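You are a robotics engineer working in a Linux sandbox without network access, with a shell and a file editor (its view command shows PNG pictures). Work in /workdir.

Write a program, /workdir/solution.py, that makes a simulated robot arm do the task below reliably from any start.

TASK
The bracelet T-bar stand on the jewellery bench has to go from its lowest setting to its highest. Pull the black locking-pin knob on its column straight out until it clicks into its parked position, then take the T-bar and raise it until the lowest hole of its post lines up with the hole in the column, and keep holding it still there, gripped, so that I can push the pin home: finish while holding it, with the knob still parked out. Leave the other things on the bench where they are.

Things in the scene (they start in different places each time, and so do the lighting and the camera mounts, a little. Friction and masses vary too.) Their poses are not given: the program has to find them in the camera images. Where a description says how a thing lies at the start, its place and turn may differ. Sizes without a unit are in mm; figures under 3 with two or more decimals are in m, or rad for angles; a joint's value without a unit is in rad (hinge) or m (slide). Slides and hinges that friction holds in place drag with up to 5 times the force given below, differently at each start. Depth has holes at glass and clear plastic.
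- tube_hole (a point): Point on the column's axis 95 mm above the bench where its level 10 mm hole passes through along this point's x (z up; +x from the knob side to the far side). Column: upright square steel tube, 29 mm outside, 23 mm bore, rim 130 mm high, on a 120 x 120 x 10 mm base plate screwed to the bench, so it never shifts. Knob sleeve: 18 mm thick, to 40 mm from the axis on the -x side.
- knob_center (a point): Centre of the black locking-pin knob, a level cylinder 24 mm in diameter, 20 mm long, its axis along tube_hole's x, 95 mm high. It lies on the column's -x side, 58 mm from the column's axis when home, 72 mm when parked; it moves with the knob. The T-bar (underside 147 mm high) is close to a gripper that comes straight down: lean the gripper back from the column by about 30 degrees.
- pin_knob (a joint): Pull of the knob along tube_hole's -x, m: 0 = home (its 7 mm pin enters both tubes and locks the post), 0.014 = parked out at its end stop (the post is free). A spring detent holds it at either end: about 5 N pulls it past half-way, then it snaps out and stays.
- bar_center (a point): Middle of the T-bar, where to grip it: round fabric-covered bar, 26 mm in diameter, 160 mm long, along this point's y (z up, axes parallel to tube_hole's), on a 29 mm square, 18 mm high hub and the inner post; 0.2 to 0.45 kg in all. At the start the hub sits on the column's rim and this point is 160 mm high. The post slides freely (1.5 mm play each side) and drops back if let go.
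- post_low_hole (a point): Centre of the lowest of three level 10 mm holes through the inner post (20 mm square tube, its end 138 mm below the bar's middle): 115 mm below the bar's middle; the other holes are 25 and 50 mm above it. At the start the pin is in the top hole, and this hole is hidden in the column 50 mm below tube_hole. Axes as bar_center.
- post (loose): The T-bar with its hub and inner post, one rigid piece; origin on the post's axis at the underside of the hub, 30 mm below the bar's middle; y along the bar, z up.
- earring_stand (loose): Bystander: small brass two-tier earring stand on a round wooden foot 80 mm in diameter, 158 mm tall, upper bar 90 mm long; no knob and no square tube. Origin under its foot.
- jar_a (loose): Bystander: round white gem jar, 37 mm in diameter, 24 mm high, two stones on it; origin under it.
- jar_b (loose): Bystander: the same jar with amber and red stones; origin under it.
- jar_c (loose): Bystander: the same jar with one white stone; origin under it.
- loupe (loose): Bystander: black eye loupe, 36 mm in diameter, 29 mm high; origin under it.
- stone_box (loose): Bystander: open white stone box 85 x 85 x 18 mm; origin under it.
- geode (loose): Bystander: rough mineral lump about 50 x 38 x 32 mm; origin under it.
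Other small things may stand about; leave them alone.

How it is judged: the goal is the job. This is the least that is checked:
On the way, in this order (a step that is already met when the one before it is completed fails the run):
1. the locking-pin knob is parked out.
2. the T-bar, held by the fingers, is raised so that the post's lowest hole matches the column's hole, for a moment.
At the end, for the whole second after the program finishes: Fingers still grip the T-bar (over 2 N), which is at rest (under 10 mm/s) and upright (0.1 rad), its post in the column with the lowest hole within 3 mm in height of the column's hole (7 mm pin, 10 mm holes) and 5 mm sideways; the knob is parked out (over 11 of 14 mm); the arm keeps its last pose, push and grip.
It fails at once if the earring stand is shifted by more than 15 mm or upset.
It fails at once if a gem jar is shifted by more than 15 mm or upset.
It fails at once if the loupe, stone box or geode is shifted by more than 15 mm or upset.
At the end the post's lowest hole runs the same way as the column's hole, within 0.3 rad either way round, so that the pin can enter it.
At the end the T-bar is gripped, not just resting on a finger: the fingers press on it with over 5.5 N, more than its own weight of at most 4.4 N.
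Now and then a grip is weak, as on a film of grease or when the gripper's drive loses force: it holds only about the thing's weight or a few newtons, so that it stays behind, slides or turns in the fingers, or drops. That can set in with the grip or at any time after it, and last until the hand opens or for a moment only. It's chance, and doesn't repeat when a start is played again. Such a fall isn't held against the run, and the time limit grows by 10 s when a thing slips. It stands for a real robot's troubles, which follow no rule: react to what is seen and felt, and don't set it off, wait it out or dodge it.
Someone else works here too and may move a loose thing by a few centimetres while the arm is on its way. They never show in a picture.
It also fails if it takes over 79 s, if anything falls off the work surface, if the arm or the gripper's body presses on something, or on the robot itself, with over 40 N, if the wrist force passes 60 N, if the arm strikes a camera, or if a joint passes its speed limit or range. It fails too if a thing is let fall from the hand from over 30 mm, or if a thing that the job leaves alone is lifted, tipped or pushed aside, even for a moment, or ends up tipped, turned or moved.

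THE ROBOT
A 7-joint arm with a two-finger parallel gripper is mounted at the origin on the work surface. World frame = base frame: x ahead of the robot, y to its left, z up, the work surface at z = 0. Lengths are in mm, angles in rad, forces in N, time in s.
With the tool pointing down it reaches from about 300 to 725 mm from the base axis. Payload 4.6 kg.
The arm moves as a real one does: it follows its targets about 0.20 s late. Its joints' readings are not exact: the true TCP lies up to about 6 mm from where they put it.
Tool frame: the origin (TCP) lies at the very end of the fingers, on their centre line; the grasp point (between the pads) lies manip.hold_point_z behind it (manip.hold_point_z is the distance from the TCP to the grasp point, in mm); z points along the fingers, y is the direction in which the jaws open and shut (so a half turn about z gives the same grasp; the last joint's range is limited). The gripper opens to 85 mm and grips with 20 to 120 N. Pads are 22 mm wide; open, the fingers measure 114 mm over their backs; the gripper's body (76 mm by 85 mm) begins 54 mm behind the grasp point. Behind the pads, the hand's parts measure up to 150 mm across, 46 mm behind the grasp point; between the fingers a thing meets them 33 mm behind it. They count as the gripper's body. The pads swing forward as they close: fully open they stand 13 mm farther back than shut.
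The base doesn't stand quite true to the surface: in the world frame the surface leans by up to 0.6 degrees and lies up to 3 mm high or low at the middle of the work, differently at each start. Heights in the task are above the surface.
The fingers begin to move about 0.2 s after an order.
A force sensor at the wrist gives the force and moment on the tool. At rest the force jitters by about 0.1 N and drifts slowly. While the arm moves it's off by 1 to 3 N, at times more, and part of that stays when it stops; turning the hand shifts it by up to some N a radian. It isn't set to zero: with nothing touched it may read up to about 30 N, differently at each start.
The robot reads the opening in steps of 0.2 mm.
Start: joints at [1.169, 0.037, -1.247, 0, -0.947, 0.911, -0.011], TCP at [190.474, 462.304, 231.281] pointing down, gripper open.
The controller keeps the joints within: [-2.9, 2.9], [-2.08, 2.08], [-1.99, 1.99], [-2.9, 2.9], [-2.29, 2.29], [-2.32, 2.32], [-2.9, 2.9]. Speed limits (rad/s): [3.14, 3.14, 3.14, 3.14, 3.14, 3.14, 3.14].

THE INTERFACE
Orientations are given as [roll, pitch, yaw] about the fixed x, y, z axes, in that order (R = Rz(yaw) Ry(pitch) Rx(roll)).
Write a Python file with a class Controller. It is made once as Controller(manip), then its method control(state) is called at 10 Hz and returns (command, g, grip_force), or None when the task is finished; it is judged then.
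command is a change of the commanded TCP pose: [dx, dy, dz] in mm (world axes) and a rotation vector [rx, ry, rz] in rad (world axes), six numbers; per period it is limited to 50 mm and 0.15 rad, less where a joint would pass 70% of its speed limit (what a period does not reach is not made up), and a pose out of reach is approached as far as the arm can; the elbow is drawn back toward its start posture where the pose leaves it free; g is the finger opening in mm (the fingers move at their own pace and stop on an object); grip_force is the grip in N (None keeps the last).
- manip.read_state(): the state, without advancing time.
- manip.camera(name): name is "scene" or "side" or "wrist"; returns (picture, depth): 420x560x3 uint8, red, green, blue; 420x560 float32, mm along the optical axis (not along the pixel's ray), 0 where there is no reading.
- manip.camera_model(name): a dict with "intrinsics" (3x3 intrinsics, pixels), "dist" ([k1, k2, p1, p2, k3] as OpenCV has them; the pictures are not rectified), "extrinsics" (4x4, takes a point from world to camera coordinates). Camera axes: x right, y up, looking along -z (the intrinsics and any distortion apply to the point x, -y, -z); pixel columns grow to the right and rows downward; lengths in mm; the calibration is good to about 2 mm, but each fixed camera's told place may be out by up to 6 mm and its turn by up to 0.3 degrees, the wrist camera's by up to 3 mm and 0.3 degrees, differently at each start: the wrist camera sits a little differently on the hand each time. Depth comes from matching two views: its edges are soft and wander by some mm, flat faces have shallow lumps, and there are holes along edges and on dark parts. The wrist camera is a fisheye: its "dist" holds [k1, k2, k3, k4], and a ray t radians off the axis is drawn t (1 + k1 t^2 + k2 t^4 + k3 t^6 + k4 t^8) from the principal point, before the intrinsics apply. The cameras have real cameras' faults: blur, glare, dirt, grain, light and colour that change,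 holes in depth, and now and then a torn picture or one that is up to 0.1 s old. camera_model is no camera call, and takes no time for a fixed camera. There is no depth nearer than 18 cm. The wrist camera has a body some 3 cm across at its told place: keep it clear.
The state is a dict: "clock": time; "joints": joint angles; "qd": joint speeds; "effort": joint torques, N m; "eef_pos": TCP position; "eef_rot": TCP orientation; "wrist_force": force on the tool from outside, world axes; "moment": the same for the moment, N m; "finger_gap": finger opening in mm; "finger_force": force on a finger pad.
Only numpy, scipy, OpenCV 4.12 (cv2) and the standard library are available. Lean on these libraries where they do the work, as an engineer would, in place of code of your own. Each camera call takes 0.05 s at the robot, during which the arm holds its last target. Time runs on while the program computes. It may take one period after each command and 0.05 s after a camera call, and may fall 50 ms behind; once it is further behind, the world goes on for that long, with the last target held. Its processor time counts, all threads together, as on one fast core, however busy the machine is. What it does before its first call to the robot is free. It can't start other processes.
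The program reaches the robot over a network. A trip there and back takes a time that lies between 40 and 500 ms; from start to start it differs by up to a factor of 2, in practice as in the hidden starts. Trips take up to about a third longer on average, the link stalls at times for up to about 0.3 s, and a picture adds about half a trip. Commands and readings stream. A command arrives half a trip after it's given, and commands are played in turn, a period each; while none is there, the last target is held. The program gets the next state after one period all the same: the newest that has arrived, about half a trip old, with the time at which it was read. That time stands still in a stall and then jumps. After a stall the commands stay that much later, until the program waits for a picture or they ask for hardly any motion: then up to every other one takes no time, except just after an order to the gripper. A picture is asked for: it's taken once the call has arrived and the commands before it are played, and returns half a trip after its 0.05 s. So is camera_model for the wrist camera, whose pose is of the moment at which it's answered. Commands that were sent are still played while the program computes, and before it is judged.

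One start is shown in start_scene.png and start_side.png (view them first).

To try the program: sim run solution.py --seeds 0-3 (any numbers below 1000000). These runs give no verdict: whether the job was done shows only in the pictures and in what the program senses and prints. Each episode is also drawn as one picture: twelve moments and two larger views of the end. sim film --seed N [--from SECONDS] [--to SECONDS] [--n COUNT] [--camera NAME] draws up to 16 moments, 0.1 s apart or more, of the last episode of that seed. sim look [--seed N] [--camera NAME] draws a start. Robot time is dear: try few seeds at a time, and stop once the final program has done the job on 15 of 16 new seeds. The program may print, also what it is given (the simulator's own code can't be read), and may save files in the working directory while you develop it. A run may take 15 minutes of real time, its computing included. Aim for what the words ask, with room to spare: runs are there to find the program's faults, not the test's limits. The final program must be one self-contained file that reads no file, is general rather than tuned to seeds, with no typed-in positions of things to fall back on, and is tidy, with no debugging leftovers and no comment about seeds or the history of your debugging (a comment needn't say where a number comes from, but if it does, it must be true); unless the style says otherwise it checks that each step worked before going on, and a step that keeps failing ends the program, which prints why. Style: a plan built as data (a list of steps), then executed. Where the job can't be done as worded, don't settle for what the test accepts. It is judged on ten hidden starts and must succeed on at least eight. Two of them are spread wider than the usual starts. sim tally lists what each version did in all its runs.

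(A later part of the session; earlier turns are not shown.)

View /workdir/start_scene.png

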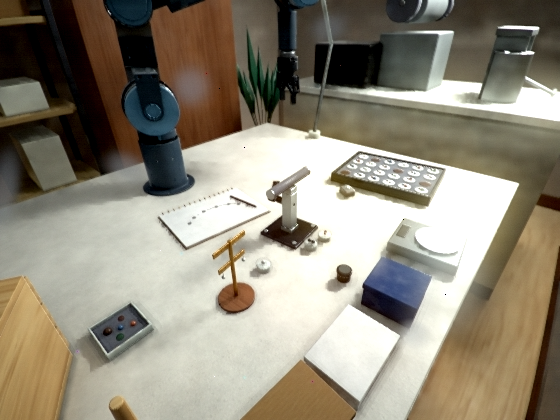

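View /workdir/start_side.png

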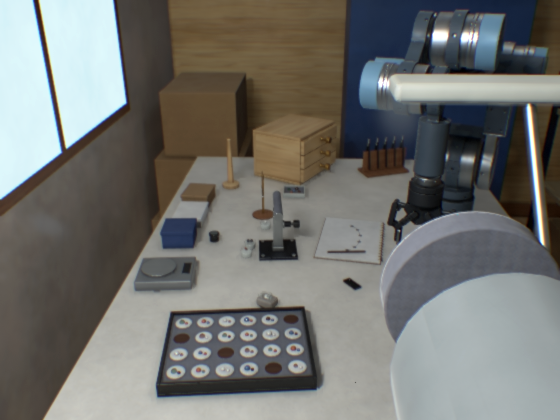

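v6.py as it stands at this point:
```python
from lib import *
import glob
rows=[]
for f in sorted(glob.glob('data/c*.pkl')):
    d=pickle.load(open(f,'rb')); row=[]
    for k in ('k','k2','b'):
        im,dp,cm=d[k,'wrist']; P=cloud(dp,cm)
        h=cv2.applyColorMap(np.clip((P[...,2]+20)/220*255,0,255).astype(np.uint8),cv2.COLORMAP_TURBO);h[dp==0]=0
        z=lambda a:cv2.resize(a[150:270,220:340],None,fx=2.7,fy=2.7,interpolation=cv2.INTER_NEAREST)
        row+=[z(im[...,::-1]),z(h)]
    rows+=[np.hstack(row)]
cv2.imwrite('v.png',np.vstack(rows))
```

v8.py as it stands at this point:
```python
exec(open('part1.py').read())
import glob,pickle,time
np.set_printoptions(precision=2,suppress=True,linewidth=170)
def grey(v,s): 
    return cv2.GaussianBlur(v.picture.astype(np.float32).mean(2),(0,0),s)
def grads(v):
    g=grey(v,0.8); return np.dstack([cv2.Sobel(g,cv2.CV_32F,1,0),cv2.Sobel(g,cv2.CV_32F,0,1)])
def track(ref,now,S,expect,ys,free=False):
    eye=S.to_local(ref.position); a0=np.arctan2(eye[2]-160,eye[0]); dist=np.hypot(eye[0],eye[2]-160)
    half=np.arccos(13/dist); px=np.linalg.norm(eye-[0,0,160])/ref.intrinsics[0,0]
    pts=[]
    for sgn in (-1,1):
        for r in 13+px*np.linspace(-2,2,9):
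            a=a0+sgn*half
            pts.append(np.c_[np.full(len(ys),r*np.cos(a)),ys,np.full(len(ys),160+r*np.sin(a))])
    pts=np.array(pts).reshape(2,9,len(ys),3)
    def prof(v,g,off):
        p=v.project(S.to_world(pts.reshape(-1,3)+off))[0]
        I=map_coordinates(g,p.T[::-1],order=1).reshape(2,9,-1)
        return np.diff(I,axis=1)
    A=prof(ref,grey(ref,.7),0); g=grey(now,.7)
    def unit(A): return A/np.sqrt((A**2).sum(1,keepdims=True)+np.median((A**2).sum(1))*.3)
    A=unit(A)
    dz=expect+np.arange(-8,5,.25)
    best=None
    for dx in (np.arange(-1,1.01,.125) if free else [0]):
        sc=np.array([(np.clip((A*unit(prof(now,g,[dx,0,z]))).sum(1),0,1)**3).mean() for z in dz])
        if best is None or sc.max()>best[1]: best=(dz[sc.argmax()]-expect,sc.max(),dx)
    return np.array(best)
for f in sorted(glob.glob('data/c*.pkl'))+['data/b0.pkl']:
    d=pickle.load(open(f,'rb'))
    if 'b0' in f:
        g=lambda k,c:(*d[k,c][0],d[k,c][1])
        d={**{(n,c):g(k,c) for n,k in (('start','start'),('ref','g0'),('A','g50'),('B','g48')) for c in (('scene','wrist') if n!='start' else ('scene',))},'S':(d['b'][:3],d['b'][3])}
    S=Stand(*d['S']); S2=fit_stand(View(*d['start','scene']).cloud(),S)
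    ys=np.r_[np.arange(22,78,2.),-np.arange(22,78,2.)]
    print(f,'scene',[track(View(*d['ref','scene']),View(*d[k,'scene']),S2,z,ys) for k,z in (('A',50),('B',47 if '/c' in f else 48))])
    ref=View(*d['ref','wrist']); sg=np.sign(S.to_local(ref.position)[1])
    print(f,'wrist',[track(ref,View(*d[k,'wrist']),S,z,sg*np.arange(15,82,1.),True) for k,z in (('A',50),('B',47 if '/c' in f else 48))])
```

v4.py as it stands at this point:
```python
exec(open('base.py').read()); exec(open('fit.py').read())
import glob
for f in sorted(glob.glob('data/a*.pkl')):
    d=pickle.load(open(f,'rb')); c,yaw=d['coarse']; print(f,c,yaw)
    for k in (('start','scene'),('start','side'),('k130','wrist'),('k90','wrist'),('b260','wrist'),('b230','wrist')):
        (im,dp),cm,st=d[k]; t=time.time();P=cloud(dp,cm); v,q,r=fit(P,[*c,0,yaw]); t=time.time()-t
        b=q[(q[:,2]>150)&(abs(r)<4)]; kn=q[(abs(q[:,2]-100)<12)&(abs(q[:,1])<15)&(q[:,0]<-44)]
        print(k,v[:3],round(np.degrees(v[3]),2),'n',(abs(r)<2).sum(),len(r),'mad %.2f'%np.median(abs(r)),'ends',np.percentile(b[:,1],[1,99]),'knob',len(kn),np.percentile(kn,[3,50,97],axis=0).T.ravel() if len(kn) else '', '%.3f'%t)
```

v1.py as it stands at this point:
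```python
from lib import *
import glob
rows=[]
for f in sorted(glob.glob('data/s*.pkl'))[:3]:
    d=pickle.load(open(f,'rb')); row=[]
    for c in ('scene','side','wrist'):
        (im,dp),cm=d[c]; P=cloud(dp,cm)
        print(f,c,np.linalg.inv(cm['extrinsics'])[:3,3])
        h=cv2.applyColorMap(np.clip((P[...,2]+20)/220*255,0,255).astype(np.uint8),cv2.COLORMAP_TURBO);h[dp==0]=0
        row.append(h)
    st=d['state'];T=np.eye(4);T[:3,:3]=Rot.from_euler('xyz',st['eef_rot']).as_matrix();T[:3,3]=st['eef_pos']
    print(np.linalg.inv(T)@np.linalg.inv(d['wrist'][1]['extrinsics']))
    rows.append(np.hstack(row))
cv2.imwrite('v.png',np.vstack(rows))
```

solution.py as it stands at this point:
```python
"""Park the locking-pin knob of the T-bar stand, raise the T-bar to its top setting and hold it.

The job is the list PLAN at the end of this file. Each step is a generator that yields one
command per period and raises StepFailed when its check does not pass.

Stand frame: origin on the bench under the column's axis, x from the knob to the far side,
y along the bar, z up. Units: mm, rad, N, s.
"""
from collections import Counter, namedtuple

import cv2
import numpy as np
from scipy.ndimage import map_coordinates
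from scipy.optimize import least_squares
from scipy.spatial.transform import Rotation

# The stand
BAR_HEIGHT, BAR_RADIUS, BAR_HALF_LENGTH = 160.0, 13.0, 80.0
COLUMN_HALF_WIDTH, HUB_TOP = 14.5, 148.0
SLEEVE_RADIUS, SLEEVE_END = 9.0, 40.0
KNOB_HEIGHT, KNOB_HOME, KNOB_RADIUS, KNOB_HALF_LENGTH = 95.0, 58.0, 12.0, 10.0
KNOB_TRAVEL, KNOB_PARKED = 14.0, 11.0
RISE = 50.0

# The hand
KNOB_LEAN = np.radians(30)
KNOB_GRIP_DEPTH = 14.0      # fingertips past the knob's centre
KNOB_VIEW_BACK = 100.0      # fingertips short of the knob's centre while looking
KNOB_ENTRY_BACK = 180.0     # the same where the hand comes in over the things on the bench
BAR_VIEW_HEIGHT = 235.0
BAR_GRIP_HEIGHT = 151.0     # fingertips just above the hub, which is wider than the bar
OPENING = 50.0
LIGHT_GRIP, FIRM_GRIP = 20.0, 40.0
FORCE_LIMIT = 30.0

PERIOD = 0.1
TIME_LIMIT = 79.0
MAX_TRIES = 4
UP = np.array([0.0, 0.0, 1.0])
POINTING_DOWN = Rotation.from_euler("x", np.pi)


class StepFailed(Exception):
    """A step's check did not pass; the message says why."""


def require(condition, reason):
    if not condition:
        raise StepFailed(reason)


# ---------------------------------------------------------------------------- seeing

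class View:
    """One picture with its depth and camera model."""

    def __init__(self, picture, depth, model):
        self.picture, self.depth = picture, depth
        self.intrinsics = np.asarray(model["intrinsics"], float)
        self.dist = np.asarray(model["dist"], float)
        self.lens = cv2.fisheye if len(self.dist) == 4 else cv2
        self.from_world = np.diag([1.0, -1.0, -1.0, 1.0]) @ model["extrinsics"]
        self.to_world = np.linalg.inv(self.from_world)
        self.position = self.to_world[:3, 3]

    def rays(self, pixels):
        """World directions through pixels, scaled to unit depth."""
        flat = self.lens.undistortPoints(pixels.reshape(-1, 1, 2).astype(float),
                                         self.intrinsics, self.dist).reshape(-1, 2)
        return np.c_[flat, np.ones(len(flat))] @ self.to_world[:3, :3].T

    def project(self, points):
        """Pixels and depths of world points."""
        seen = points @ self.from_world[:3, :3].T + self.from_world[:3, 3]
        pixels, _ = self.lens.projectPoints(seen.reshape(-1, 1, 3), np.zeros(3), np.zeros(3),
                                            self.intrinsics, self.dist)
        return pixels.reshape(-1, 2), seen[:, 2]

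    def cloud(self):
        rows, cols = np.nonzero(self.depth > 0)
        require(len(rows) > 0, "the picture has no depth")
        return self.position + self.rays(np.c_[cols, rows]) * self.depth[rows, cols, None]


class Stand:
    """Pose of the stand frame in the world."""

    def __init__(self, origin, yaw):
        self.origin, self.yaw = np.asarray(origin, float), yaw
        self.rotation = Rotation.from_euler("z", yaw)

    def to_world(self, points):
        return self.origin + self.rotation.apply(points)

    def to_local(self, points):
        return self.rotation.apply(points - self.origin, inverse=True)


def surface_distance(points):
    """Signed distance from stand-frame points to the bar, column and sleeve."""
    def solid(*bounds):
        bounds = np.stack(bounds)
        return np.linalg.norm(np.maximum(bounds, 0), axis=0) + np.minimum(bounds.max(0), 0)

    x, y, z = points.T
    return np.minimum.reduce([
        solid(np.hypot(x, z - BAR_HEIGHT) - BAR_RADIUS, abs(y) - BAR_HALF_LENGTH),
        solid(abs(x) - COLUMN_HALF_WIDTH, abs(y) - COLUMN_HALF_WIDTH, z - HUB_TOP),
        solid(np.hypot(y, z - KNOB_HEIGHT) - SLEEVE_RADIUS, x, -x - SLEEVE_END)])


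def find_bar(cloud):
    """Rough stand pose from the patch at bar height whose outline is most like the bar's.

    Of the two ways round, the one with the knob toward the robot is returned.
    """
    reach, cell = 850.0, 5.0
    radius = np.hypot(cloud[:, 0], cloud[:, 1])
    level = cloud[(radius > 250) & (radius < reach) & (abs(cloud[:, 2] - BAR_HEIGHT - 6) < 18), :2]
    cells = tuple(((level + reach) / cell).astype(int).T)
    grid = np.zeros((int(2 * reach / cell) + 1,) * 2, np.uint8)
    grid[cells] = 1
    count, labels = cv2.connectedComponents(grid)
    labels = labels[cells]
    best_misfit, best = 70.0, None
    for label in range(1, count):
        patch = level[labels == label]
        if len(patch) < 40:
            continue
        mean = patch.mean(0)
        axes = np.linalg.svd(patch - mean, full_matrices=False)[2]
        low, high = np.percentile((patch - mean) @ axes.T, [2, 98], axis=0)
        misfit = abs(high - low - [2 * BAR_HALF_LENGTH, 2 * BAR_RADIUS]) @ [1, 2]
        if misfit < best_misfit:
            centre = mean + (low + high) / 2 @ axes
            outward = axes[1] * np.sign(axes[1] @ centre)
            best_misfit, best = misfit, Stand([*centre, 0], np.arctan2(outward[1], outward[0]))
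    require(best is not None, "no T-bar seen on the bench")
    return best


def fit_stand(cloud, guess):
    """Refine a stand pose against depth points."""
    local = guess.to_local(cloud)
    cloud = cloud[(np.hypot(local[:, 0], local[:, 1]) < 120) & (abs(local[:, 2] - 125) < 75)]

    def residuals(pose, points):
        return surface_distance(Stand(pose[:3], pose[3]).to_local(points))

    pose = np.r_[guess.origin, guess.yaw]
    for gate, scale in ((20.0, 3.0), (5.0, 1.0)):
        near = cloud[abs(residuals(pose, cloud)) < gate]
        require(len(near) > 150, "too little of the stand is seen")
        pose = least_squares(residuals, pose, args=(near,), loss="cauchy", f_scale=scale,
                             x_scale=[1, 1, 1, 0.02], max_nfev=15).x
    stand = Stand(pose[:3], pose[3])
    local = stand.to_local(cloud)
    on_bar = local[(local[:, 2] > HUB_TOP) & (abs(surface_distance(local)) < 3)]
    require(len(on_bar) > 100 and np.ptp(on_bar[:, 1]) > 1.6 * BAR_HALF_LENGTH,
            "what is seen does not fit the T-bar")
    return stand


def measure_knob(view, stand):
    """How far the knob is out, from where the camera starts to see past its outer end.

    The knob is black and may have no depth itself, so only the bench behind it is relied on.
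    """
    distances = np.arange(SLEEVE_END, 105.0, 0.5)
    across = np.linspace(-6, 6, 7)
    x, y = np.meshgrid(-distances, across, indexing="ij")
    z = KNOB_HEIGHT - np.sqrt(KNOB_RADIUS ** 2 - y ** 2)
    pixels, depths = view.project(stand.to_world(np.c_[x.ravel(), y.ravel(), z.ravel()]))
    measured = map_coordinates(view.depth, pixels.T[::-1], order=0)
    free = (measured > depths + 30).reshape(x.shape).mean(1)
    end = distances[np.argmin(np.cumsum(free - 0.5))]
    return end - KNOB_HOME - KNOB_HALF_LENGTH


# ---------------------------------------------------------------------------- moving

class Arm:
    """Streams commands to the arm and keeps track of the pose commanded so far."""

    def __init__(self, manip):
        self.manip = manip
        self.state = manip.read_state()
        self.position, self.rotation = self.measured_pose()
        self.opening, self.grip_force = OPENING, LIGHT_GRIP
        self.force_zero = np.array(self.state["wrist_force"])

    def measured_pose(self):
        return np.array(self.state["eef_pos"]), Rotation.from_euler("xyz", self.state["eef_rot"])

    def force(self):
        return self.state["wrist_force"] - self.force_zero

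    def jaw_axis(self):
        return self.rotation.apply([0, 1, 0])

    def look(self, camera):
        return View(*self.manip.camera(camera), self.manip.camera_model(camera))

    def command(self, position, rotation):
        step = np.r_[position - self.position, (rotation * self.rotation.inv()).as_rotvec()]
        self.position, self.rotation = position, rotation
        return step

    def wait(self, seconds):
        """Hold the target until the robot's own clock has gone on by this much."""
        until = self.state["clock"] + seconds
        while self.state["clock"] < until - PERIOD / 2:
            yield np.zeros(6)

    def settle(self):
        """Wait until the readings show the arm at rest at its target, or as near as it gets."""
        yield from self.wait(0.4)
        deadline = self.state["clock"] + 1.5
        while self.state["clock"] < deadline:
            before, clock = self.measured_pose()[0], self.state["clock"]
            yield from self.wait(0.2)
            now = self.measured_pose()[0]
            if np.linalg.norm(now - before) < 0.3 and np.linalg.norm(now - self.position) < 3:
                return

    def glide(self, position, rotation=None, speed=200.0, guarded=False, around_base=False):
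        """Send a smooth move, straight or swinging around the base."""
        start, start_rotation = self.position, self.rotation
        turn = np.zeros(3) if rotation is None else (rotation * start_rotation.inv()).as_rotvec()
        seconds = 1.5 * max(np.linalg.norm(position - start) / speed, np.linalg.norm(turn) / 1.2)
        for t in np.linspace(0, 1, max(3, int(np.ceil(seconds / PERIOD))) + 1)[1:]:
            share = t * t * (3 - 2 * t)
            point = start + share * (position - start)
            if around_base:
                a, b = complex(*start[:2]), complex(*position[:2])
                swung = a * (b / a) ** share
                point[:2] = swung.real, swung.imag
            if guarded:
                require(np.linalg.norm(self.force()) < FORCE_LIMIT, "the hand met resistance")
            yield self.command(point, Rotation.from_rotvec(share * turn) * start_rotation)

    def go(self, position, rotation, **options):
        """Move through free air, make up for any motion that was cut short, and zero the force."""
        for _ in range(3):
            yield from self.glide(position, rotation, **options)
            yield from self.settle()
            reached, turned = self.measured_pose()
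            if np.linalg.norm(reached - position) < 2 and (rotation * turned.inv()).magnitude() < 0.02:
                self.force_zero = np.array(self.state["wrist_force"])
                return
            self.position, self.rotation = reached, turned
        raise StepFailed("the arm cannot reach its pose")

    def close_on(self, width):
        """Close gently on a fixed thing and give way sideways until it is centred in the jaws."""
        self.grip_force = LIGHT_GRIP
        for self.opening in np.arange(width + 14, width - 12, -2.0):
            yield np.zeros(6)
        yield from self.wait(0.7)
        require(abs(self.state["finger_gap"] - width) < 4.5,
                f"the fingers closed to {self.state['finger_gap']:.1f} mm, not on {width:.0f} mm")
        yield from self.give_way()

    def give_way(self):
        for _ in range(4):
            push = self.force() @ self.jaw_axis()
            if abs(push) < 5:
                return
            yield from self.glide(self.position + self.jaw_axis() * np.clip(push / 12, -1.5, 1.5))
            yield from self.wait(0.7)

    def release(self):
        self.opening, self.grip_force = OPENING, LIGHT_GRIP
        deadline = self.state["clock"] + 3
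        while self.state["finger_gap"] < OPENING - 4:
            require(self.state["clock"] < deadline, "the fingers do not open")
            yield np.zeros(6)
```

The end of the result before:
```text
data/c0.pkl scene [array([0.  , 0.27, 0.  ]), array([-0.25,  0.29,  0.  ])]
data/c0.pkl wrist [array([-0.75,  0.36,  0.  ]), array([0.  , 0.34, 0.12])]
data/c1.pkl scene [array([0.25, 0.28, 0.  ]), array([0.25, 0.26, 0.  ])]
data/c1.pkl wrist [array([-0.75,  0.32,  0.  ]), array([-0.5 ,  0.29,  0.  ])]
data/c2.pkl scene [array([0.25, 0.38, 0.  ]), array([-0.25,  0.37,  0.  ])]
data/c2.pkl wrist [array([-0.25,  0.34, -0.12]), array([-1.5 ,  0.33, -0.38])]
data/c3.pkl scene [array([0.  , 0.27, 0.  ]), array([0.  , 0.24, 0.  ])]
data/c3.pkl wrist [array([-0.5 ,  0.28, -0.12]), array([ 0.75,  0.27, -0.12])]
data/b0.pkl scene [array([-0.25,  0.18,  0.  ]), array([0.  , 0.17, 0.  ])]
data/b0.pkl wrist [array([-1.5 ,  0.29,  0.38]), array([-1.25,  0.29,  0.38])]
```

```bash
cd /workdir; python3 - <<'E'
s=open('part1.py').read()
s=s.replace('''from collections import Counter, namedtuple''','''from collections import Counter, namedtuple''')
s=s.replace('''RISE = 50.0
''','''RISE, RISE_TOLERANCE = 50.0, 1.3
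''')
s=s.replace('''OPENING = 50.0
''','''CLEAR_RISE = 24.0           # hand rise at which empty fingers still clear a dropped bar
OPENING = 50.0
''')
s=s.replace('''TIME_LIMIT = 79.0
MAX_TRIES = 4
''','''LAST_RETRY_TIME = 64.0      # no time is left for another try after this
MAX_TRIES = 4
''')
s=s.replace("np.ptp(on_bar[:, 1]) > 1.6 * BAR_HALF_LENGTH","np.ptp(on_bar[:, 1]) > 1.3 * BAR_HALF_LENGTH")
s=s.replace("np.arange(SLEEVE_END, 105.0, 0.5)","np.arange(SLEEVE_END, KNOB_HOME + KNOB_HALF_LENGTH + KNOB_TRAVEL + 8, 0.5)")
s=s.replace('''

# ---------------------------------------------------------------------------- moving
''','''

def rise_from_outline(before, after, stand):
    """The bar's rise between two fixed-camera pictures, or None if its outline is not found.

    Brightness steps across both long edges of the bar, clear of the fingers, are matched.
    """
    eye = stand.to_local(before.position) - BAR_HEIGHT * UP
    pixel = np.linalg.norm(eye) / before.intrinsics[0, 0]
    tangents = (np.arctan2(eye[2], eye[0])
                + np.array([-1, 1]) * np.arccos(BAR_RADIUS / np.hypot(eye[0], eye[2])))
    along = np.arange(22.0, BAR_HALF_LENGTH - 2, 3.0)
    radius, angle, y = np.meshgrid(BAR_RADIUS + pixel * np.linspace(-2, 2, 9), tangents,
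                                   np.r_[-along, along], indexing="ij")
    outline = stand.to_world(np.c_[(radius * np.cos(angle)).ravel(), y.ravel(),
                                   (BAR_HEIGHT + radius * np.sin(angle)).ravel()])

    def edge_profiles(view, rises):
        grey = cv2.GaussianBlur(view.picture.astype(np.float32).mean(2), (0, 0), 0.7)
        low, middle, high = (view.project(outline + UP * rise)[0] for rise in (0, RISE / 2, RISE))
        t = rises[:, None, None] / RISE
        pixels = low + t * (4 * middle - 3 * low - high) + 2 * t * t * (low - 2 * middle + high)
        values = map_coordinates(grey, [pixels[..., 1], pixels[..., 0]], order=1)
        steps = np.diff(values.reshape(len(rises), len(radius), -1), axis=1)
        return steps / np.sqrt((steps ** 2).sum(1, keepdims=True) + 9.0)

    rises = np.arange(-3.0, RISE + 8, 0.2)
    likeness = (edge_profiles(before, np.zeros(1)) * edge_profiles(after, rises)).sum(1)
    scores = (np.clip(likeness, 0, 1) ** 8).mean(1)
    best = np.argmax(scores)
    rival = scores[abs(rises - rises[best]) > 3 * pixel].max()
    return rises[best] if scores[best] > max(0.15, 1.5 * rival) else None


def rise_from_depth(view, stand):
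    """The bar's height above its seat from depth alone, or None if too little of it is seen."""
    x, y, z = stand.to_local(view.cloud()).T
    keep = (abs(x) < 20) & (abs(y) > 22) & (abs(y) < BAR_HALF_LENGTH - 4) & (abs(z - 190) < 55)
    rises = np.arange(-3.0, RISE + 8, 0.2)
    misses = np.hypot(x[keep], z[keep] - BAR_HEIGHT - rises[:, None]) - BAR_RADIUS
    scores = np.exp(-(misses / 3) ** 2).sum(1)
    return rises[np.argmax(scores)] if scores.max() > 40 else None


def measure_rise(before, after, stand):
    """The bar's rise by its outline where depth bears that out, else by whichever is seen."""
    outline, depth = rise_from_outline(before, after, stand), rise_from_depth(after, stand)
    if outline is not None and (depth is None or abs(outline - depth) < 4):
        return outline
    return depth


# ---------------------------------------------------------------------------- moving
''')
a=s.index('    def close_on(self'); b=s.index('    def give_way')
s=s[:a]+'''    def holds(self, width):
        """Whether the fingers press properly on a thing of this width."""
        return (abs(self.state["finger_gap"] - width) < 4
                and self.state["finger_force"] > 0.6 * self.grip_force)

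    def require_hold(self, width):
        require(self.holds(width), f"no sound grip (gap {self.state['finger_gap']:.1f} mm, "
                                   f"force {self.state['finger_force']:.1f} N)")

    def squeeze(self, width, force):
        self.grip_force = force
        deadline = self.state["clock"] + 1.5
        while not self.holds(width) and self.state["clock"] < deadline:
            yield np.zeros(6)
        yield from self.wait(0.3)
        self.require_hold(width)

    def close_on(self, width):
        """Close gently on a thing that cannot move aside, and centre the jaws on it."""
        for opening in np.arange(width + 14, width - 12, -2.0):
            self.opening = opening
            yield np.zeros(6)
        yield from self.squeeze(width, LIGHT_GRIP)
        yield from self.give_way()

'''+s[b:]
s=s.replace('''    def give_way(self):
''','''    def give_way(self):
        """Shift along the jaws until little sideways force is left."""
''')
s+='''

# ---------------------------------------------------------------------------- the job

class Job:
    """The steps of the job and what they have learned so far."""

    def __init__(self, arm):
        self.arm = arm
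        self.stand = None           # latest estimate of the stand's pose
        self.stand_in_scene = None  # its pose as the fixed scene camera sees it
        self.knob_out = 0.0
        self.jaw_offset = 0.0       # the wrist camera's error along the jaws, felt at the knob
        self.seated_view = None     # scene picture of the gripped bar on its seat
        self.seated_position = None

    def knob_pose(self, advance):
        """Hand leaned back from the column, fingertips this far past the knob's centre."""
        rotation = self.stand.rotation * Rotation.from_euler("y", -KNOB_LEAN) * POINTING_DOWN
        knob = self.stand.to_world([-KNOB_HOME - self.knob_out, 0, KNOB_HEIGHT])
        return knob + rotation.apply([0, 0, advance]), rotation

    def bar_pose(self, height):
        """Hand upright, jaws across the bar, the way round that turns the last joint least."""
        bearing = np.arctan2(self.stand.origin[1], self.stand.origin[0])
        quarter_turn = np.copysign(np.pi / 2, np.sin(bearing - self.stand_in_scene.yaw))
        rotation = self.stand.rotation * Rotation.from_euler("z", quarter_turn) * POINTING_DOWN
        return self.stand.to_world(height * UP) + rotation.apply([0, self.jaw_offset, 0]), rotation

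    def look_at_knob(self):
        """Refresh the stand's pose and return how far the knob is out."""
        yield from self.arm.go(*self.knob_pose(-KNOB_VIEW_BACK), tolerance=VIEW_TOLERANCE)
        view = self.arm.look("wrist")
        self.stand = fit_stand(view.cloud(), self.stand)
        return measure_knob(view, self.stand)

    def watch_bar(self):
        """The raised bar's height above its seat, or None unless two pictures in a row agree."""
        previous = None
        for _ in range(3):
            rise = measure_rise(self.seated_view, self.arm.look("scene"), self.stand_in_scene)
            yield np.zeros(6)
            if rise is not None and previous is not None and abs(rise - previous) < 0.7:
                return rise
            previous = rise
        return None

    # Steps

    def find_stand(self):
        yield np.zeros(6)
        cloud = self.arm.look("scene").cloud()
        self.stand = self.stand_in_scene = fit_stand(cloud, find_bar(cloud))

    def travel_to_stand(self):
        yield from self.arm.glide(*self.knob_pose(-KNOB_ENTRY_BACK), speed=350, around_base=True)

    def locate_knob(self):
        out = yield from self.look_at_knob()
        require(out > -6, "no knob seen on the near side of the column")
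        self.knob_out = min(out, KNOB_TRAVEL) if out > 3 else 0.0

    def grip_knob(self):
        position, rotation = self.knob_pose(KNOB_GRIP_DEPTH)
        yield from self.arm.go(position, rotation, speed=120, guarded=True)
        yield from self.arm.close_on(2 * KNOB_RADIUS)
        self.jaw_offset = (self.arm.measured_pose()[0] - position) @ self.arm.jaw_axis()

    def pull_knob(self):
        pull = self.stand.rotation.apply([self.knob_out - KNOB_TRAVEL - 0.5, 0, 0])
        yield from self.arm.glide(self.arm.position + pull, speed=15, guarded=True)
        yield from self.arm.settle()
        yield from self.arm.release()

    def check_knob(self):
        out = yield from self.look_at_knob()
        require(out > KNOB_PARKED, f"the knob is only {out:.1f} mm out")
        yield from self.arm.glide(*self.knob_pose(-KNOB_ENTRY_BACK))

    def locate_bar(self):
        yield from self.arm.go(*self.bar_pose(BAR_VIEW_HEIGHT), tolerance=VIEW_TOLERANCE)
        stand = fit_stand(self.arm.look("wrist").cloud(), self.stand)
        require(abs(stand.origin[2] - self.stand.origin[2]) < 6, "the T-bar is not on its seat")
        self.stand = stand

    def grip_bar(self):
        arm = self.arm
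        position, rotation = self.bar_pose(BAR_GRIP_HEIGHT)
        yield from arm.go(position, rotation, speed=120, guarded=True)
        yield from arm.close_on(2 * BAR_RADIUS)
        yield from arm.squeeze(2 * BAR_RADIUS, FIRM_GRIP)
        yield from arm.give_way()
        self.seated_position = arm.position
        self.seated_view = arm.look("scene")

    def raise_bar(self):
        arm = self.arm
        for command in arm.glide(self.seated_position + RISE * UP, speed=35, guarded=True):
            yield command
            arm.require_hold(2 * BAR_RADIUS)
        yield from arm.settle()
        yield from arm.give_way()

    def check_hold(self):
        self.arm.require_hold(2 * BAR_RADIUS)
        rise = yield from self.watch_bar()
        require(rise is not None, "the T-bar is not seen holding still")
        require(abs(rise - RISE) < RISE_TOLERANCE, f"the T-bar rose {rise:.1f} mm, not {RISE:.0f}")
        self.arm.require_hold(2 * BAR_RADIUS)
        print(f"Holding the T-bar {rise:.1f} mm above its lowest setting, with the knob parked.")

    # Recoveries

    def let_go(self):
        yield from self.arm.release()

    def put_bar_back(self):
        """Lower the T-bar and let go, without ever pressing shut fingers onto a dropped bar."""
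        arm = self.arm
        yield from arm.settle()
        if arm.state["finger_gap"] > 2 * BAR_RADIUS - 4:
            excess = max(0.0, (arm.position - self.seated_position)[2] - CLEAR_RISE)
            yield from arm.glide(arm.position - excess * UP, speed=80)
            yield from arm.settle()
            if arm.holds(2 * BAR_RADIUS):
                rise = yield from self.watch_bar()
                if rise is not None and arm.holds(2 * BAR_RADIUS):
                    hand_rise = (arm.position - self.seated_position)[2]
                    way_down = max(0.0, min(rise, hand_rise) - 1.5)
                    yield from arm.glide(arm.position - way_down * UP, speed=60)
        yield from arm.release()


# When a step fails, its recovery is run and the plan goes on from the step resume_at.
Step = namedtuple("Step", "action recovery resume_at")

PLAN = [
    Step(Job.find_stand, None, Job.find_stand),
    Step(Job.travel_to_stand, None, Job.travel_to_stand),
    Step(Job.locate_knob, None, Job.locate_knob),
    Step(Job.grip_knob, Job.let_go, Job.locate_knob),
    Step(Job.pull_knob, Job.let_go, Job.locate_knob),
    Step(Job.check_knob, None, Job.locate_knob),
    Step(Job.locate_bar, None, Job.locate_bar),
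    Step(Job.grip_bar, Job.let_go, Job.locate_bar),
    Step(Job.raise_bar, Job.put_bar_back, Job.locate_bar),
    Step(Job.check_hold, Job.put_bar_back, Job.locate_bar),
]


def execute(plan, job):
    """Run the plan's steps in order, with a limited number of tries for each."""
    actions = [step.action for step in plan]
    failures = Counter()
    index = 0
    while index < len(plan):
        step = plan[index]
        try:
            yield from step.action(job)
            index += 1
        except StepFailed as failure:
            name, clock = step.action.__name__, job.arm.state["clock"]
            print(f"{clock:.1f} s: {name} failed: {failure}")
            failures[name] += 1
            require(failures[name] < MAX_TRIES, f"{name} keeps failing: {failure}")
            require(clock < LAST_RETRY_TIME, f"no time left to try {name} again: {failure}")
            if step.recovery:
                yield from step.recovery(job)
            index = actions.index(step.resume_at)


class Controller:
    def __init__(self, manip):
        self.arm = Arm(manip)
        self.commands = execute(PLAN, Job(self.arm))

    def control(self, state):
        self.arm.state = state
        try:
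            command = next(self.commands, None)
        except StepFailed as failure:
            print(f"Giving up: {failure}")
            return None
        if command is None:
            return None
        return command, float(self.arm.opening), self.arm.grip_force
'''
s=s.replace('def go(self, position, rotation, **options):','def go(self, position, rotation, tolerance=2.0, **options):')
s=s.replace('''            if np.linalg.norm(reached - position) < 2 and (rotation * turned.inv()).magnitude() < 0.02:
                self.force_zero = np.array(self.state["wrist_force"])
                return
            self.position, self.rotation = reached, turned
''','''            miss = max(np.linalg.norm(reached - position),
                       100 * (rotation * turned.inv()).magnitude())
            if miss > 2:
                self.position, self.rotation = reached, turned
            if miss < tolerance:
                self.force_zero = np.array(self.state["wrist_force"])
                return
''')
s=s.replace('''CLEAR_RISE =''','''VIEW_TOLERANCE = 15.0       # a pose for looking need not be reached exactly
CLEAR_RISE =''')
open('solution.py','w').write(s)
E
cat > v9.py <<'E'
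src=open('solution.py').read().replace("    return rises[best] if","    print('   score %.2f rival %.2f'%(scores[best],rival),end=' ')\n    return rises[best] if")
exec(src)
import glob,pickle,time
for f in sorted(glob.glob('data/c*.pkl'))+['data/b0.pkl']:
    d=pickle.load(open(f,'rb'))
    if 'b0' in f:
        g=lambda k,c:(*d[k,c][0],d[k,c][1])
        d={**{(n,c):g(k,c) for n,k in (('start','start'),('ref','g0'),('A','g50'),('B','g48'),('k','k'),('k2','k2')) for c in ('scene','wrist') if (k,c) in d},'S':(d['b'][:3],d['b'][3])}
    P=View(*d['start','scene']).cloud(); S=fit_stand(P,find_bar(P))
    for k in ('k','k2'):
        v=View(*d[k,'wrist']); print(f,k,measure_knob(v,fit_stand(v.cloud(),S)))
    for k in ('A','B','start'):
        t=time.time(); a=rise_from_outline(View(*d['ref','scene']),View(*d[k,'scene']),S); t1=time.time(); b=rise_from_depth(View(*d[k,'scene']),S); print(k,a,b,round(t1-t,3),round(time.time()-t1,3))
E
python3 v9.py
```

```text
data/c0.pkl k 0.5
data/c0.pkl k2 13.5
   score 0.42 rival 0.09 A 50.00000000000005 51.00000000000005 0.014 0.027
   score 0.43 rival 0.09 B 46.80000000000005 47.80000000000005 0.015 0.026
   score 0.61 rival 0.03 start 0.20000000000000284 0.20000000000000284 0.015 0.027
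data/c1.pkl k -0.5
data/c1.pkl k2 13.5
   score 0.54 rival 0.10 A 50.200000000000045 50.200000000000045 0.014 0.024
   score 0.53 rival 0.10 B 47.200000000000045 47.00000000000004 0.015 0.024
   score 0.63 rival 0.06 start 0.20000000000000284 2.6645352591003757e-15 0.015 0.024
data/c2.pkl k 0.5
data/c2.pkl k2 13.5
   score 0.73 rival 0.07 A 50.200000000000045 49.600000000000044 0.014 0.028
   score 0.75 rival 0.09 B 46.80000000000005 45.40000000000004 0.015 0.024
   score 0.77 rival 0.06 start -0.1999999999999975 2.6645352591003757e-15 0.015 0.023
data/c3.pkl k 0.5
data/c3.pkl k2 15.0
   score 0.43 rival 0.07 A 50.200000000000045 49.40000000000005 0.015 0.023
   score 0.38 rival 0.08 B 47.40000000000005 46.80000000000005 0.015 0.023
   score 0.52 rival 0.11 start 2.6645352591003757e-15 -0.1999999999999975 0.015 0.022
data/b0.pkl k 5.0
data/b0.pkl k2 15.0
   score 0.26 rival 0.08 A 49.80000000000005 50.80000000000005 0.015 0.023
   score 0.24 rival 0.10 B 48.00000000000004 48.200000000000045 0.015 0.022
   score 0.36 rival 0.08 start 1.8000000000000043 0.20000000000000284 0.016 0.025
```

```bash
cd /workdir; python3 - <<'E'
s=open('solution.py').read()
a=s.index('def measure_knob'); b=s.index('def rise_from_outline')
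s=s[:a]+'''def measure_knob(view, stand):
    """How far the knob is out, or None if there is no knob.

    The knob is where depth finds a surface at its height and does not see past it to the bench.
    Holes in the depth, which the black knob may have, count neither way.
    """
    step = 0.5
    outs = np.arange(-4, KNOB_TRAVEL + 6, step)
    length = np.ones(int(2 * KNOB_HALF_LENGTH / step) + 1)
    distances = KNOB_HOME - KNOB_HALF_LENGTH + outs[0] + step * np.arange(len(outs) + len(length) - 1)
    x, y = np.meshgrid(-distances, np.linspace(-9, 9, 13), indexing="ij")
    z = KNOB_HEIGHT + 0.5 * np.sqrt(KNOB_RADIUS ** 2 - y ** 2)
    pixels, depths = view.project(stand.to_world(np.c_[x.ravel(), y.ravel(), z.ravel()]))
    measured = map_coordinates(view.depth, pixels.T[::-1], order=0)
    evidence = np.where(measured > depths + 30, -1.0, measured > 0).reshape(x.shape).mean(1)
    scores = np.convolve(evidence, length / len(length), "valid")
    return outs[scores > scores.max() - 0.04].mean() if scores.max() > -0.2 else None


'''+s[b:]
a=s.index('    def look_at_knob'); b=s.index('    def watch_bar')
s=s[:a]+'''    def look_at_knob(self):
        """Refresh the stand's pose and return how far the knob is out."""
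        yield from self.arm.go(*self.knob_pose(-KNOB_VIEW_BACK), tolerance=VIEW_TOLERANCE)
        view = self.arm.look("wrist")
        self.stand = fit_stand(view.cloud(), self.stand)
        out = measure_knob(view, self.stand)
        require(out is not None, "no knob seen on the near side of the column")
        return out

'''+s[b:]
s=s.replace('''        require(out > -6, "no knob seen on the near side of the column")
        self.knob_out = min(out, KNOB_TRAVEL) if out > 3 else 0.0
''','''        self.knob_out = min(out, KNOB_TRAVEL) if out > 4 else 0.0
''')
open('solution.py','w').write(s)
E
python3 v9.py | grep pkl; cat > v10.py <<'E'
exec(open('solution.py').read())
import glob,pickle
for f in sorted(glob.glob('data/a*.pkl')):
    d=pickle.load(open(f,'rb')); V=lambda k,c:View(*d[k,c][0],d[k,c][1])
    P=V('start','scene').cloud(); S=fit_stand(P,find_bar(P))
    print([measure_knob(V(k,'wrist'),fit_stand(V(k,'wrist').cloud(),S)) for k in ('k130','k90')])
for f in sorted(glob.glob('data/s*.pkl')):
    d=pickle.load(open(f,'rb')); P=View(*d['scene'][0],d['scene'][1]).cloud(); S=fit_stand(P,find_bar(P)); print(S.origin,S.yaw)
E
python3 v10.py
```

```text
data/c0.pkl k 0.75
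data/c0.pkl k2 13.5
data/c1.pkl k 0.25
data/c1.pkl k2 13.5
data/c2.pkl k 0.5
data/c2.pkl k2 14.25
data/c3.pkl k 1.25
data/c3.pkl k2 14.25
data/b0.pkl k 1.0
data/b0.pkl k2 15.0
[np.float64(0.5), np.float64(0.25)]
[np.float64(0.75), np.float64(1.25)]
[np.float64(1.25), np.float64(0.75)]
[ 580.88280259 -222.63479192   -4.53793947] 0.07465619673230406
[ 542.80378457 -261.97895902   -3.50076913] 0.4122751399700642
[561.12436618 205.02563233   0.79968492] -0.3891809485893038
[540.60149308 130.77390989  10.66058163] -0.4299656335089775
[595.35505413  73.01071927   6.93153483] -0.3626504054408426
[ 481.50503383 -245.71916632   -2.60237447] -0.18650048884018527
```

```bash
cd /workdir; cat > dev_.py <<'E'

import pickle,os
np.set_printoptions(precision=2,suppress=True,linewidth=170)
def _wrap(name):
    f=getattr(Job,name)
    def g(job):
        yield from f(job); a=job.arm
        print(f"{name} t={a.state['clock']:.1f} gap {a.state['finger_gap']:.1f} ff {a.state['finger_force']:.1f} F",a.rotation.inv().apply(a.force()),'q',a.state['joints'], (job.stand.origin,round(job.stand.yaw,2),round(job.jaw_offset,1)) if name.startswith('locate') else '')
    g.__name__=name; return g
_w={s.action:_wrap(s.action.__name__) for s in PLAN}
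PLAN[:]=[Step(_w[s.action],s.recovery and _wrap(s.recovery.__name__),_w[s.resume_at]) for s in PLAN]
_mk=measure_knob
def measure_knob(v,s):
    r=_mk(v,s); q=s.to_local(v.cloud()); q=q[(q[:,2]>50)&(q[:,2]<200)&(surface_distance(q)>12)&~((abs(q[:,1])<25)&(q[:,0]>-100)&(q[:,0]<30))&(np.hypot(q[:,0],q[:,1])>100)]
    d=np.hypot(q[:,0],q[:,1]); print('  knob',r,'tall things near',q[np.argsort(d)[min(10,len(d)-1)]] if len(d) else None); return r
_mr=measure_rise
def measure_rise(b,a,s):
    print('  rise',rise_from_outline(b,a,s),rise_from_depth(a,s)); return _mr(b,a,s)
E
cat solution.py dev_.py > dev.py; sim run dev.py --seeds 7-10
```

```text
seed 7: ran (38.84 s, 0.23 s of it while the program computed)
  peaks (forces smoothed over 0.04 s; joint_speed as a share of its limit): {'wrist_N': 7.78, 'joint_speed': 0.38}
  printed:
    find_stand t=0.0 gap 85.4 ff 0.0 F [0. 0. 0.] q [ 1.17  0.04 -1.25  0.   -0.95  0.91 -0.01] 
    travel_to_stand t=3.1 gap 50.0 ff 0.0 F [1.06 2.11 0.93] q [ 0.17 -0.57 -1.79 -0.16 -1.05  0.42  0.25] 
      knob 1.0 tall things near [158.17 100.83  61.7 ]
    locate_knob t=4.7 gap 50.0 ff 0.0 F [0. 0. 0.] q [-0.02 -0.52 -1.92 -0.12 -0.98  0.25  0.24] (array([630.25, -86.53,  -3.84]), np.float64(-0.24), 0.0)
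    grip_knob t=9.7 gap 23.3 ff 22.7 F [-1.71 -1.26 -6.67] q [-0.06 -0.25 -1.95 -0.11 -0.84  0.08  0.22] 
    pull_knob t=12.6 gap 50.0 ff 0.0 F [-0.07  0.02  0.25] q [-0.05 -0.28 -1.96 -0.12 -0.92  0.02  0.23] 
      knob 14.0 tall things near [157.04 102.07  54.72]
    check_knob t=16.2 gap 50.0 ff 0.0 F [ 0.23 -0.09  1.38] q [-0.02 -0.5  -1.88 -0.11 -1.09  0.16  0.23] 
    locate_bar t=19.5 gap 50.0 ff 0.0 F [0. 0. 0.] q [-0.15  0.5  -0.77  0.   -0.74  1.13 -1.48] (array([631.11, -85.41,  -2.5 ]), np.float64(-0.24), np.float64(-0.3))
    24.1 s: grip_bar failed: no sound grip (gap 25.6 mm, force 9.4 N)
    let_go t=24.8 gap 49.2 ff 0.0 F [ 0.08 -0.14  0.33] q [-0.14  0.48 -0.96  0.   -0.71  0.99 -1.48] 
    locate_bar t=26.5 gap 50.0 ff 0.0 F [0. 0. 0.] q [-0.14  0.49 -0.78  0.   -0.71  1.16 -1.48] (array([630.02, -86.06,  -2.57]), np.float64(-0.23), np.float64(-0.3))
    grip_bar t=32.3 gap 24.4 ff 40.6 F [ 0.27  0.51 -5.15] q [-0.14  0.47 -0.97  0.   -0.71  0.99 -1.48] 
    raise_bar t=35.8 gap 24.4 ff 39.9 F [0.06 1.55 2.95] q [-0.14  0.48 -0.87  0.   -0.72  1.08 -1.48] 
      rise 49.80000000000005 48.40000000000005
      rise 49.80000000000005 48.200000000000045
    Holding the T-bar 49.8 mm above its lowest setting, with the knob parked.
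    check_hold t=37.2 gap 24.4 ff 39.9 F [-0.12  1.33  2.17] q [-0.14  0.47 -0.87  0.   -0.71  1.08 -1.48] 
seed 8: ran (31.72 s, 0.26 s of it while the program computed)
  peaks (forces smoothed over 0.04 s; joint_speed as a share of its limit): {'wrist_N': 9.34, 'joint_speed': 0.53}
  printed:
    find_stand t=0.0 gap 85.4 ff 0.0 F [0. 0. 0.] q [ 1.17  0.04 -1.25  0.   -0.95  0.91 -0.01] 
    travel_to_stand t=2.0 gap 50.0 ff 0.0 F [-0.73 -1.24  0.69] q [ 1.13 -0.55 -1.75 -0.23 -1.13  0.55  0.49] 
      knob 1.25 tall things near [ 290.26 -325.79   55.85]
    locate_knob t=3.9 gap 50.0 ff 0.0 F [0. 0. 0.] q [ 1.12 -0.64 -1.98 -0.4  -1.38  0.07  0.85] (array([437.43, 296.71,  -3.54]), np.float64(0.26), 0.0)
    grip_knob t=9.0 gap 23.3 ff 22.7 F [-3.16  3.28 -7.79] q [ 0.99 -0.33 -1.98 -0.38 -1.43 -0.32  0.84] 
    pull_knob t=11.9 gap 49.9 ff 0.0 F [-0.08  0.06 -0.24] q [ 1.03 -0.33 -1.98 -0.4  -1.52 -0.4   0.88] 
      knob 14.75 tall things near [ 295.18 -323.39   62.2 ]
    check_knob t=15.7 gap 50.0 ff 0.0 F [ 0.85 -0.35  0.79] q [ 1.16 -0.49 -1.82 -0.41 -1.73 -0.25  0.87] 
    locate_bar t=18.7 gap 50.0 ff 0.0 F [0. 0. 0.] q [ 0.59  0.2  -1.04  0.   -1.1   0.8  -1.24] (array([436.94, 297.29,  -3.46]), np.float64(0.26), np.float64(0.1))
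    grip_bar t=24.4 gap 24.4 ff 40.5 F [-0.16 -0.71 -6.03] q [ 0.59  0.14 -1.32  0.   -0.91  0.77 -1.24] 
    raise_bar t=28.4 gap 24.4 ff 39.6 F [ 0.13 -0.12  3.21] q [ 0.59  0.12 -1.23  0.   -0.9   0.88 -1.24] 
      rise 50.40000000000005 49.600000000000044
      rise 50.40000000000005 50.200000000000045
    Holding the T-bar 50.4 mm above its lowest setting, with the knob parked.
    check_hold t=30.1 gap 24.4 ff 39.6 F [ 0.1  -0.    3.02] q [ 0.59  0.12 -1.23  0.   -0.9   0.88 -1.24] 
seed 9: ran (35.78 s, 0.23 s of it while the program computed)
  peaks (forces smoothed over 0.04 s; joint_speed as a share of its limit): {'wrist_N': 17.53, 'joint_speed': 0.56}
  printed:
    find_stand t=0.0 gap 85.4 ff 0.0 F [0. 0. 0.] q [ 1.17  0.04 -1.25  0.   -0.95  0.91 -0.01] 
    travel_to_stand t=3.6 gap 50.0 ff 0.0 F [-0.74  0.77 -0.84] q [-0.86 -0.62 -1.81  0.43 -1.15  0.58 -1.1 ] 
      knob 0.5 tall things near [-107.19 -275.27   94.37]
    locate_knob t=5.5 gap 50.0 ff 0.0 F [0. 0. 0.] q [-1.06 -0.55 -1.94  0.5  -1.13  0.46 -1.25] (array([ 503.04, -181.11,   -2.78]), np.float64(0.25), 0.0)
    grip_knob t=12.0 gap 23.3 ff 22.4 F [ -2.94  -4.98 -15.23] q [-0.9  -0.3  -1.97  0.5  -1.14  0.14 -1.26] 
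    pull_knob t=15.2 gap 50.0 ff 0.0 F [0.14 0.09 0.1 ] q [-0.94 -0.31 -1.98  0.51 -1.19  0.11 -1.29] 
      knob 14.5 tall things near [-110.66 -273.52   59.28]
    check_knob t=19.0 gap 50.0 ff 0.0 F [ 0.08 -0.16  0.52] q [-1.08 -0.43 -1.83  0.51 -1.33  0.27 -1.28] 
    locate_bar t=22.3 gap 50.0 ff 0.0 F [0. 0. 0.] q [-0.35  0.17 -1.1  -0.   -0.97  0.91  0.96] (array([ 501.39, -182.79,   -2.66]), np.float64(0.25), np.float64(-1.4))
    grip_bar t=28.4 gap 24.4 ff 40.5 F [-1.06  0.07 -6.38] q [-0.36  0.15 -1.31 -0.   -0.88  0.8   0.96] 
    raise_bar t=32.3 gap 24.4 ff 39.5 F [-0.05  0.1   4.36] q [-0.36  0.14 -1.22 -0.   -0.89  0.89  0.96] 
      rise 50.00000000000005 49.40000000000005
      rise 50.00000000000005 49.600000000000044
    Holding the T-bar 50.0 mm above its lowest setting, with the knob parked.
    check_hold t=34.0 gap 24.4 ff 39.5 F [0.13 0.11 4.43] q [-0.36  0.14 -1.22 -0.   -0.89  0.89  0.96] 
seed 10: ran (30.65 s, 0.25 s of it while the program computed)
  peaks (forces smoothed over 0.04 s; joint_speed as a share of its limit): {'wrist_N': 18.37, 'joint_speed': 0.5}
  printed:
    find_stand t=0.0 gap 85.4 ff 0.0 F [0. 0. 0.] q [ 1.17  0.04 -1.25  0.   -0.95  0.91 -0.01] 
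    travel_to_stand t=2.5 gap 50.0 ff 0.0 F [ 1.84 -0.36  0.23] q [ 0.7  -0.61 -1.81 -0.36 -1.13  0.5   0.73] 
      knob 1.0 tall things near [  70.6  -184.11  106.52]
    locate_knob t=4.2 gap 50.0 ff 0.0 F [0. 0. 0.] q [ 0.52 -0.59 -1.96 -0.39 -1.15  0.26  0.83] (array([566.31,  27.08,  -3.93]), np.float64(-0.31), 0.0)
    grip_knob t=9.8 gap 23.3 ff 22.8 F [ -3.83   3.23 -17.63] q [ 0.4  -0.3  -1.98 -0.38 -1.16 -0.08  0.83] 
    pull_knob t=12.6 gap 50.0 ff 0.0 F [ 0.24  0.05 -0.02] q [ 0.43 -0.31 -1.98 -0.39 -1.24 -0.14  0.86] 
      knob 14.5 tall things near [  72.29 -183.83  155.1 ]
    check_knob t=15.9 gap 50.0 ff 0.0 F [1.15 0.14 0.97] q [ 0.57 -0.5  -1.82 -0.4  -1.44  0.03  0.86] 
    locate_bar t=19.0 gap 50.0 ff 0.0 F [0. 0. 0.] q [ 0.04  0.29 -0.97  0.   -0.95  0.93 -1.22] (array([564.88,  25.9 ,  -3.32]), np.float64(-0.31), np.float64(1.5))
    grip_bar t=24.0 gap 24.4 ff 40.4 F [ 0.1  -0.59 -5.42] q [ 0.03  0.25 -1.2   0.   -0.84  0.84 -1.23] 
    raise_bar t=27.8 gap 24.4 ff 39.6 F [0.55 0.01 3.39] q [ 0.03  0.24 -1.11  0.   -0.84  0.94 -1.23] 
      rise 50.40000000000005 50.00000000000005
      rise 50.200000000000045 50.00000000000005
    Holding the T-bar 50.2 mm above its lowest setting, with the knob parked.
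    check_hold t=29.1 gap 24.4 ff 39.6 F [0.28 0.11 3.58] q [ 0.03  0.24 -1.11  0.   -0.84  0.94 -1.23] 
seed 7 drawn, picture: /workdir/pics/film_19_7.png
seed 8 drawn, picture: /workdir/pics/film_19_8.png
seed 9 drawn, picture: /workdir/pics/film_19_9.png
seed 10 drawn, picture: /workdir/pics/film_19_10.png
4 run
```

View /workdir/pics/film_19_8.png

View /workdir/pics/film_19_10.png

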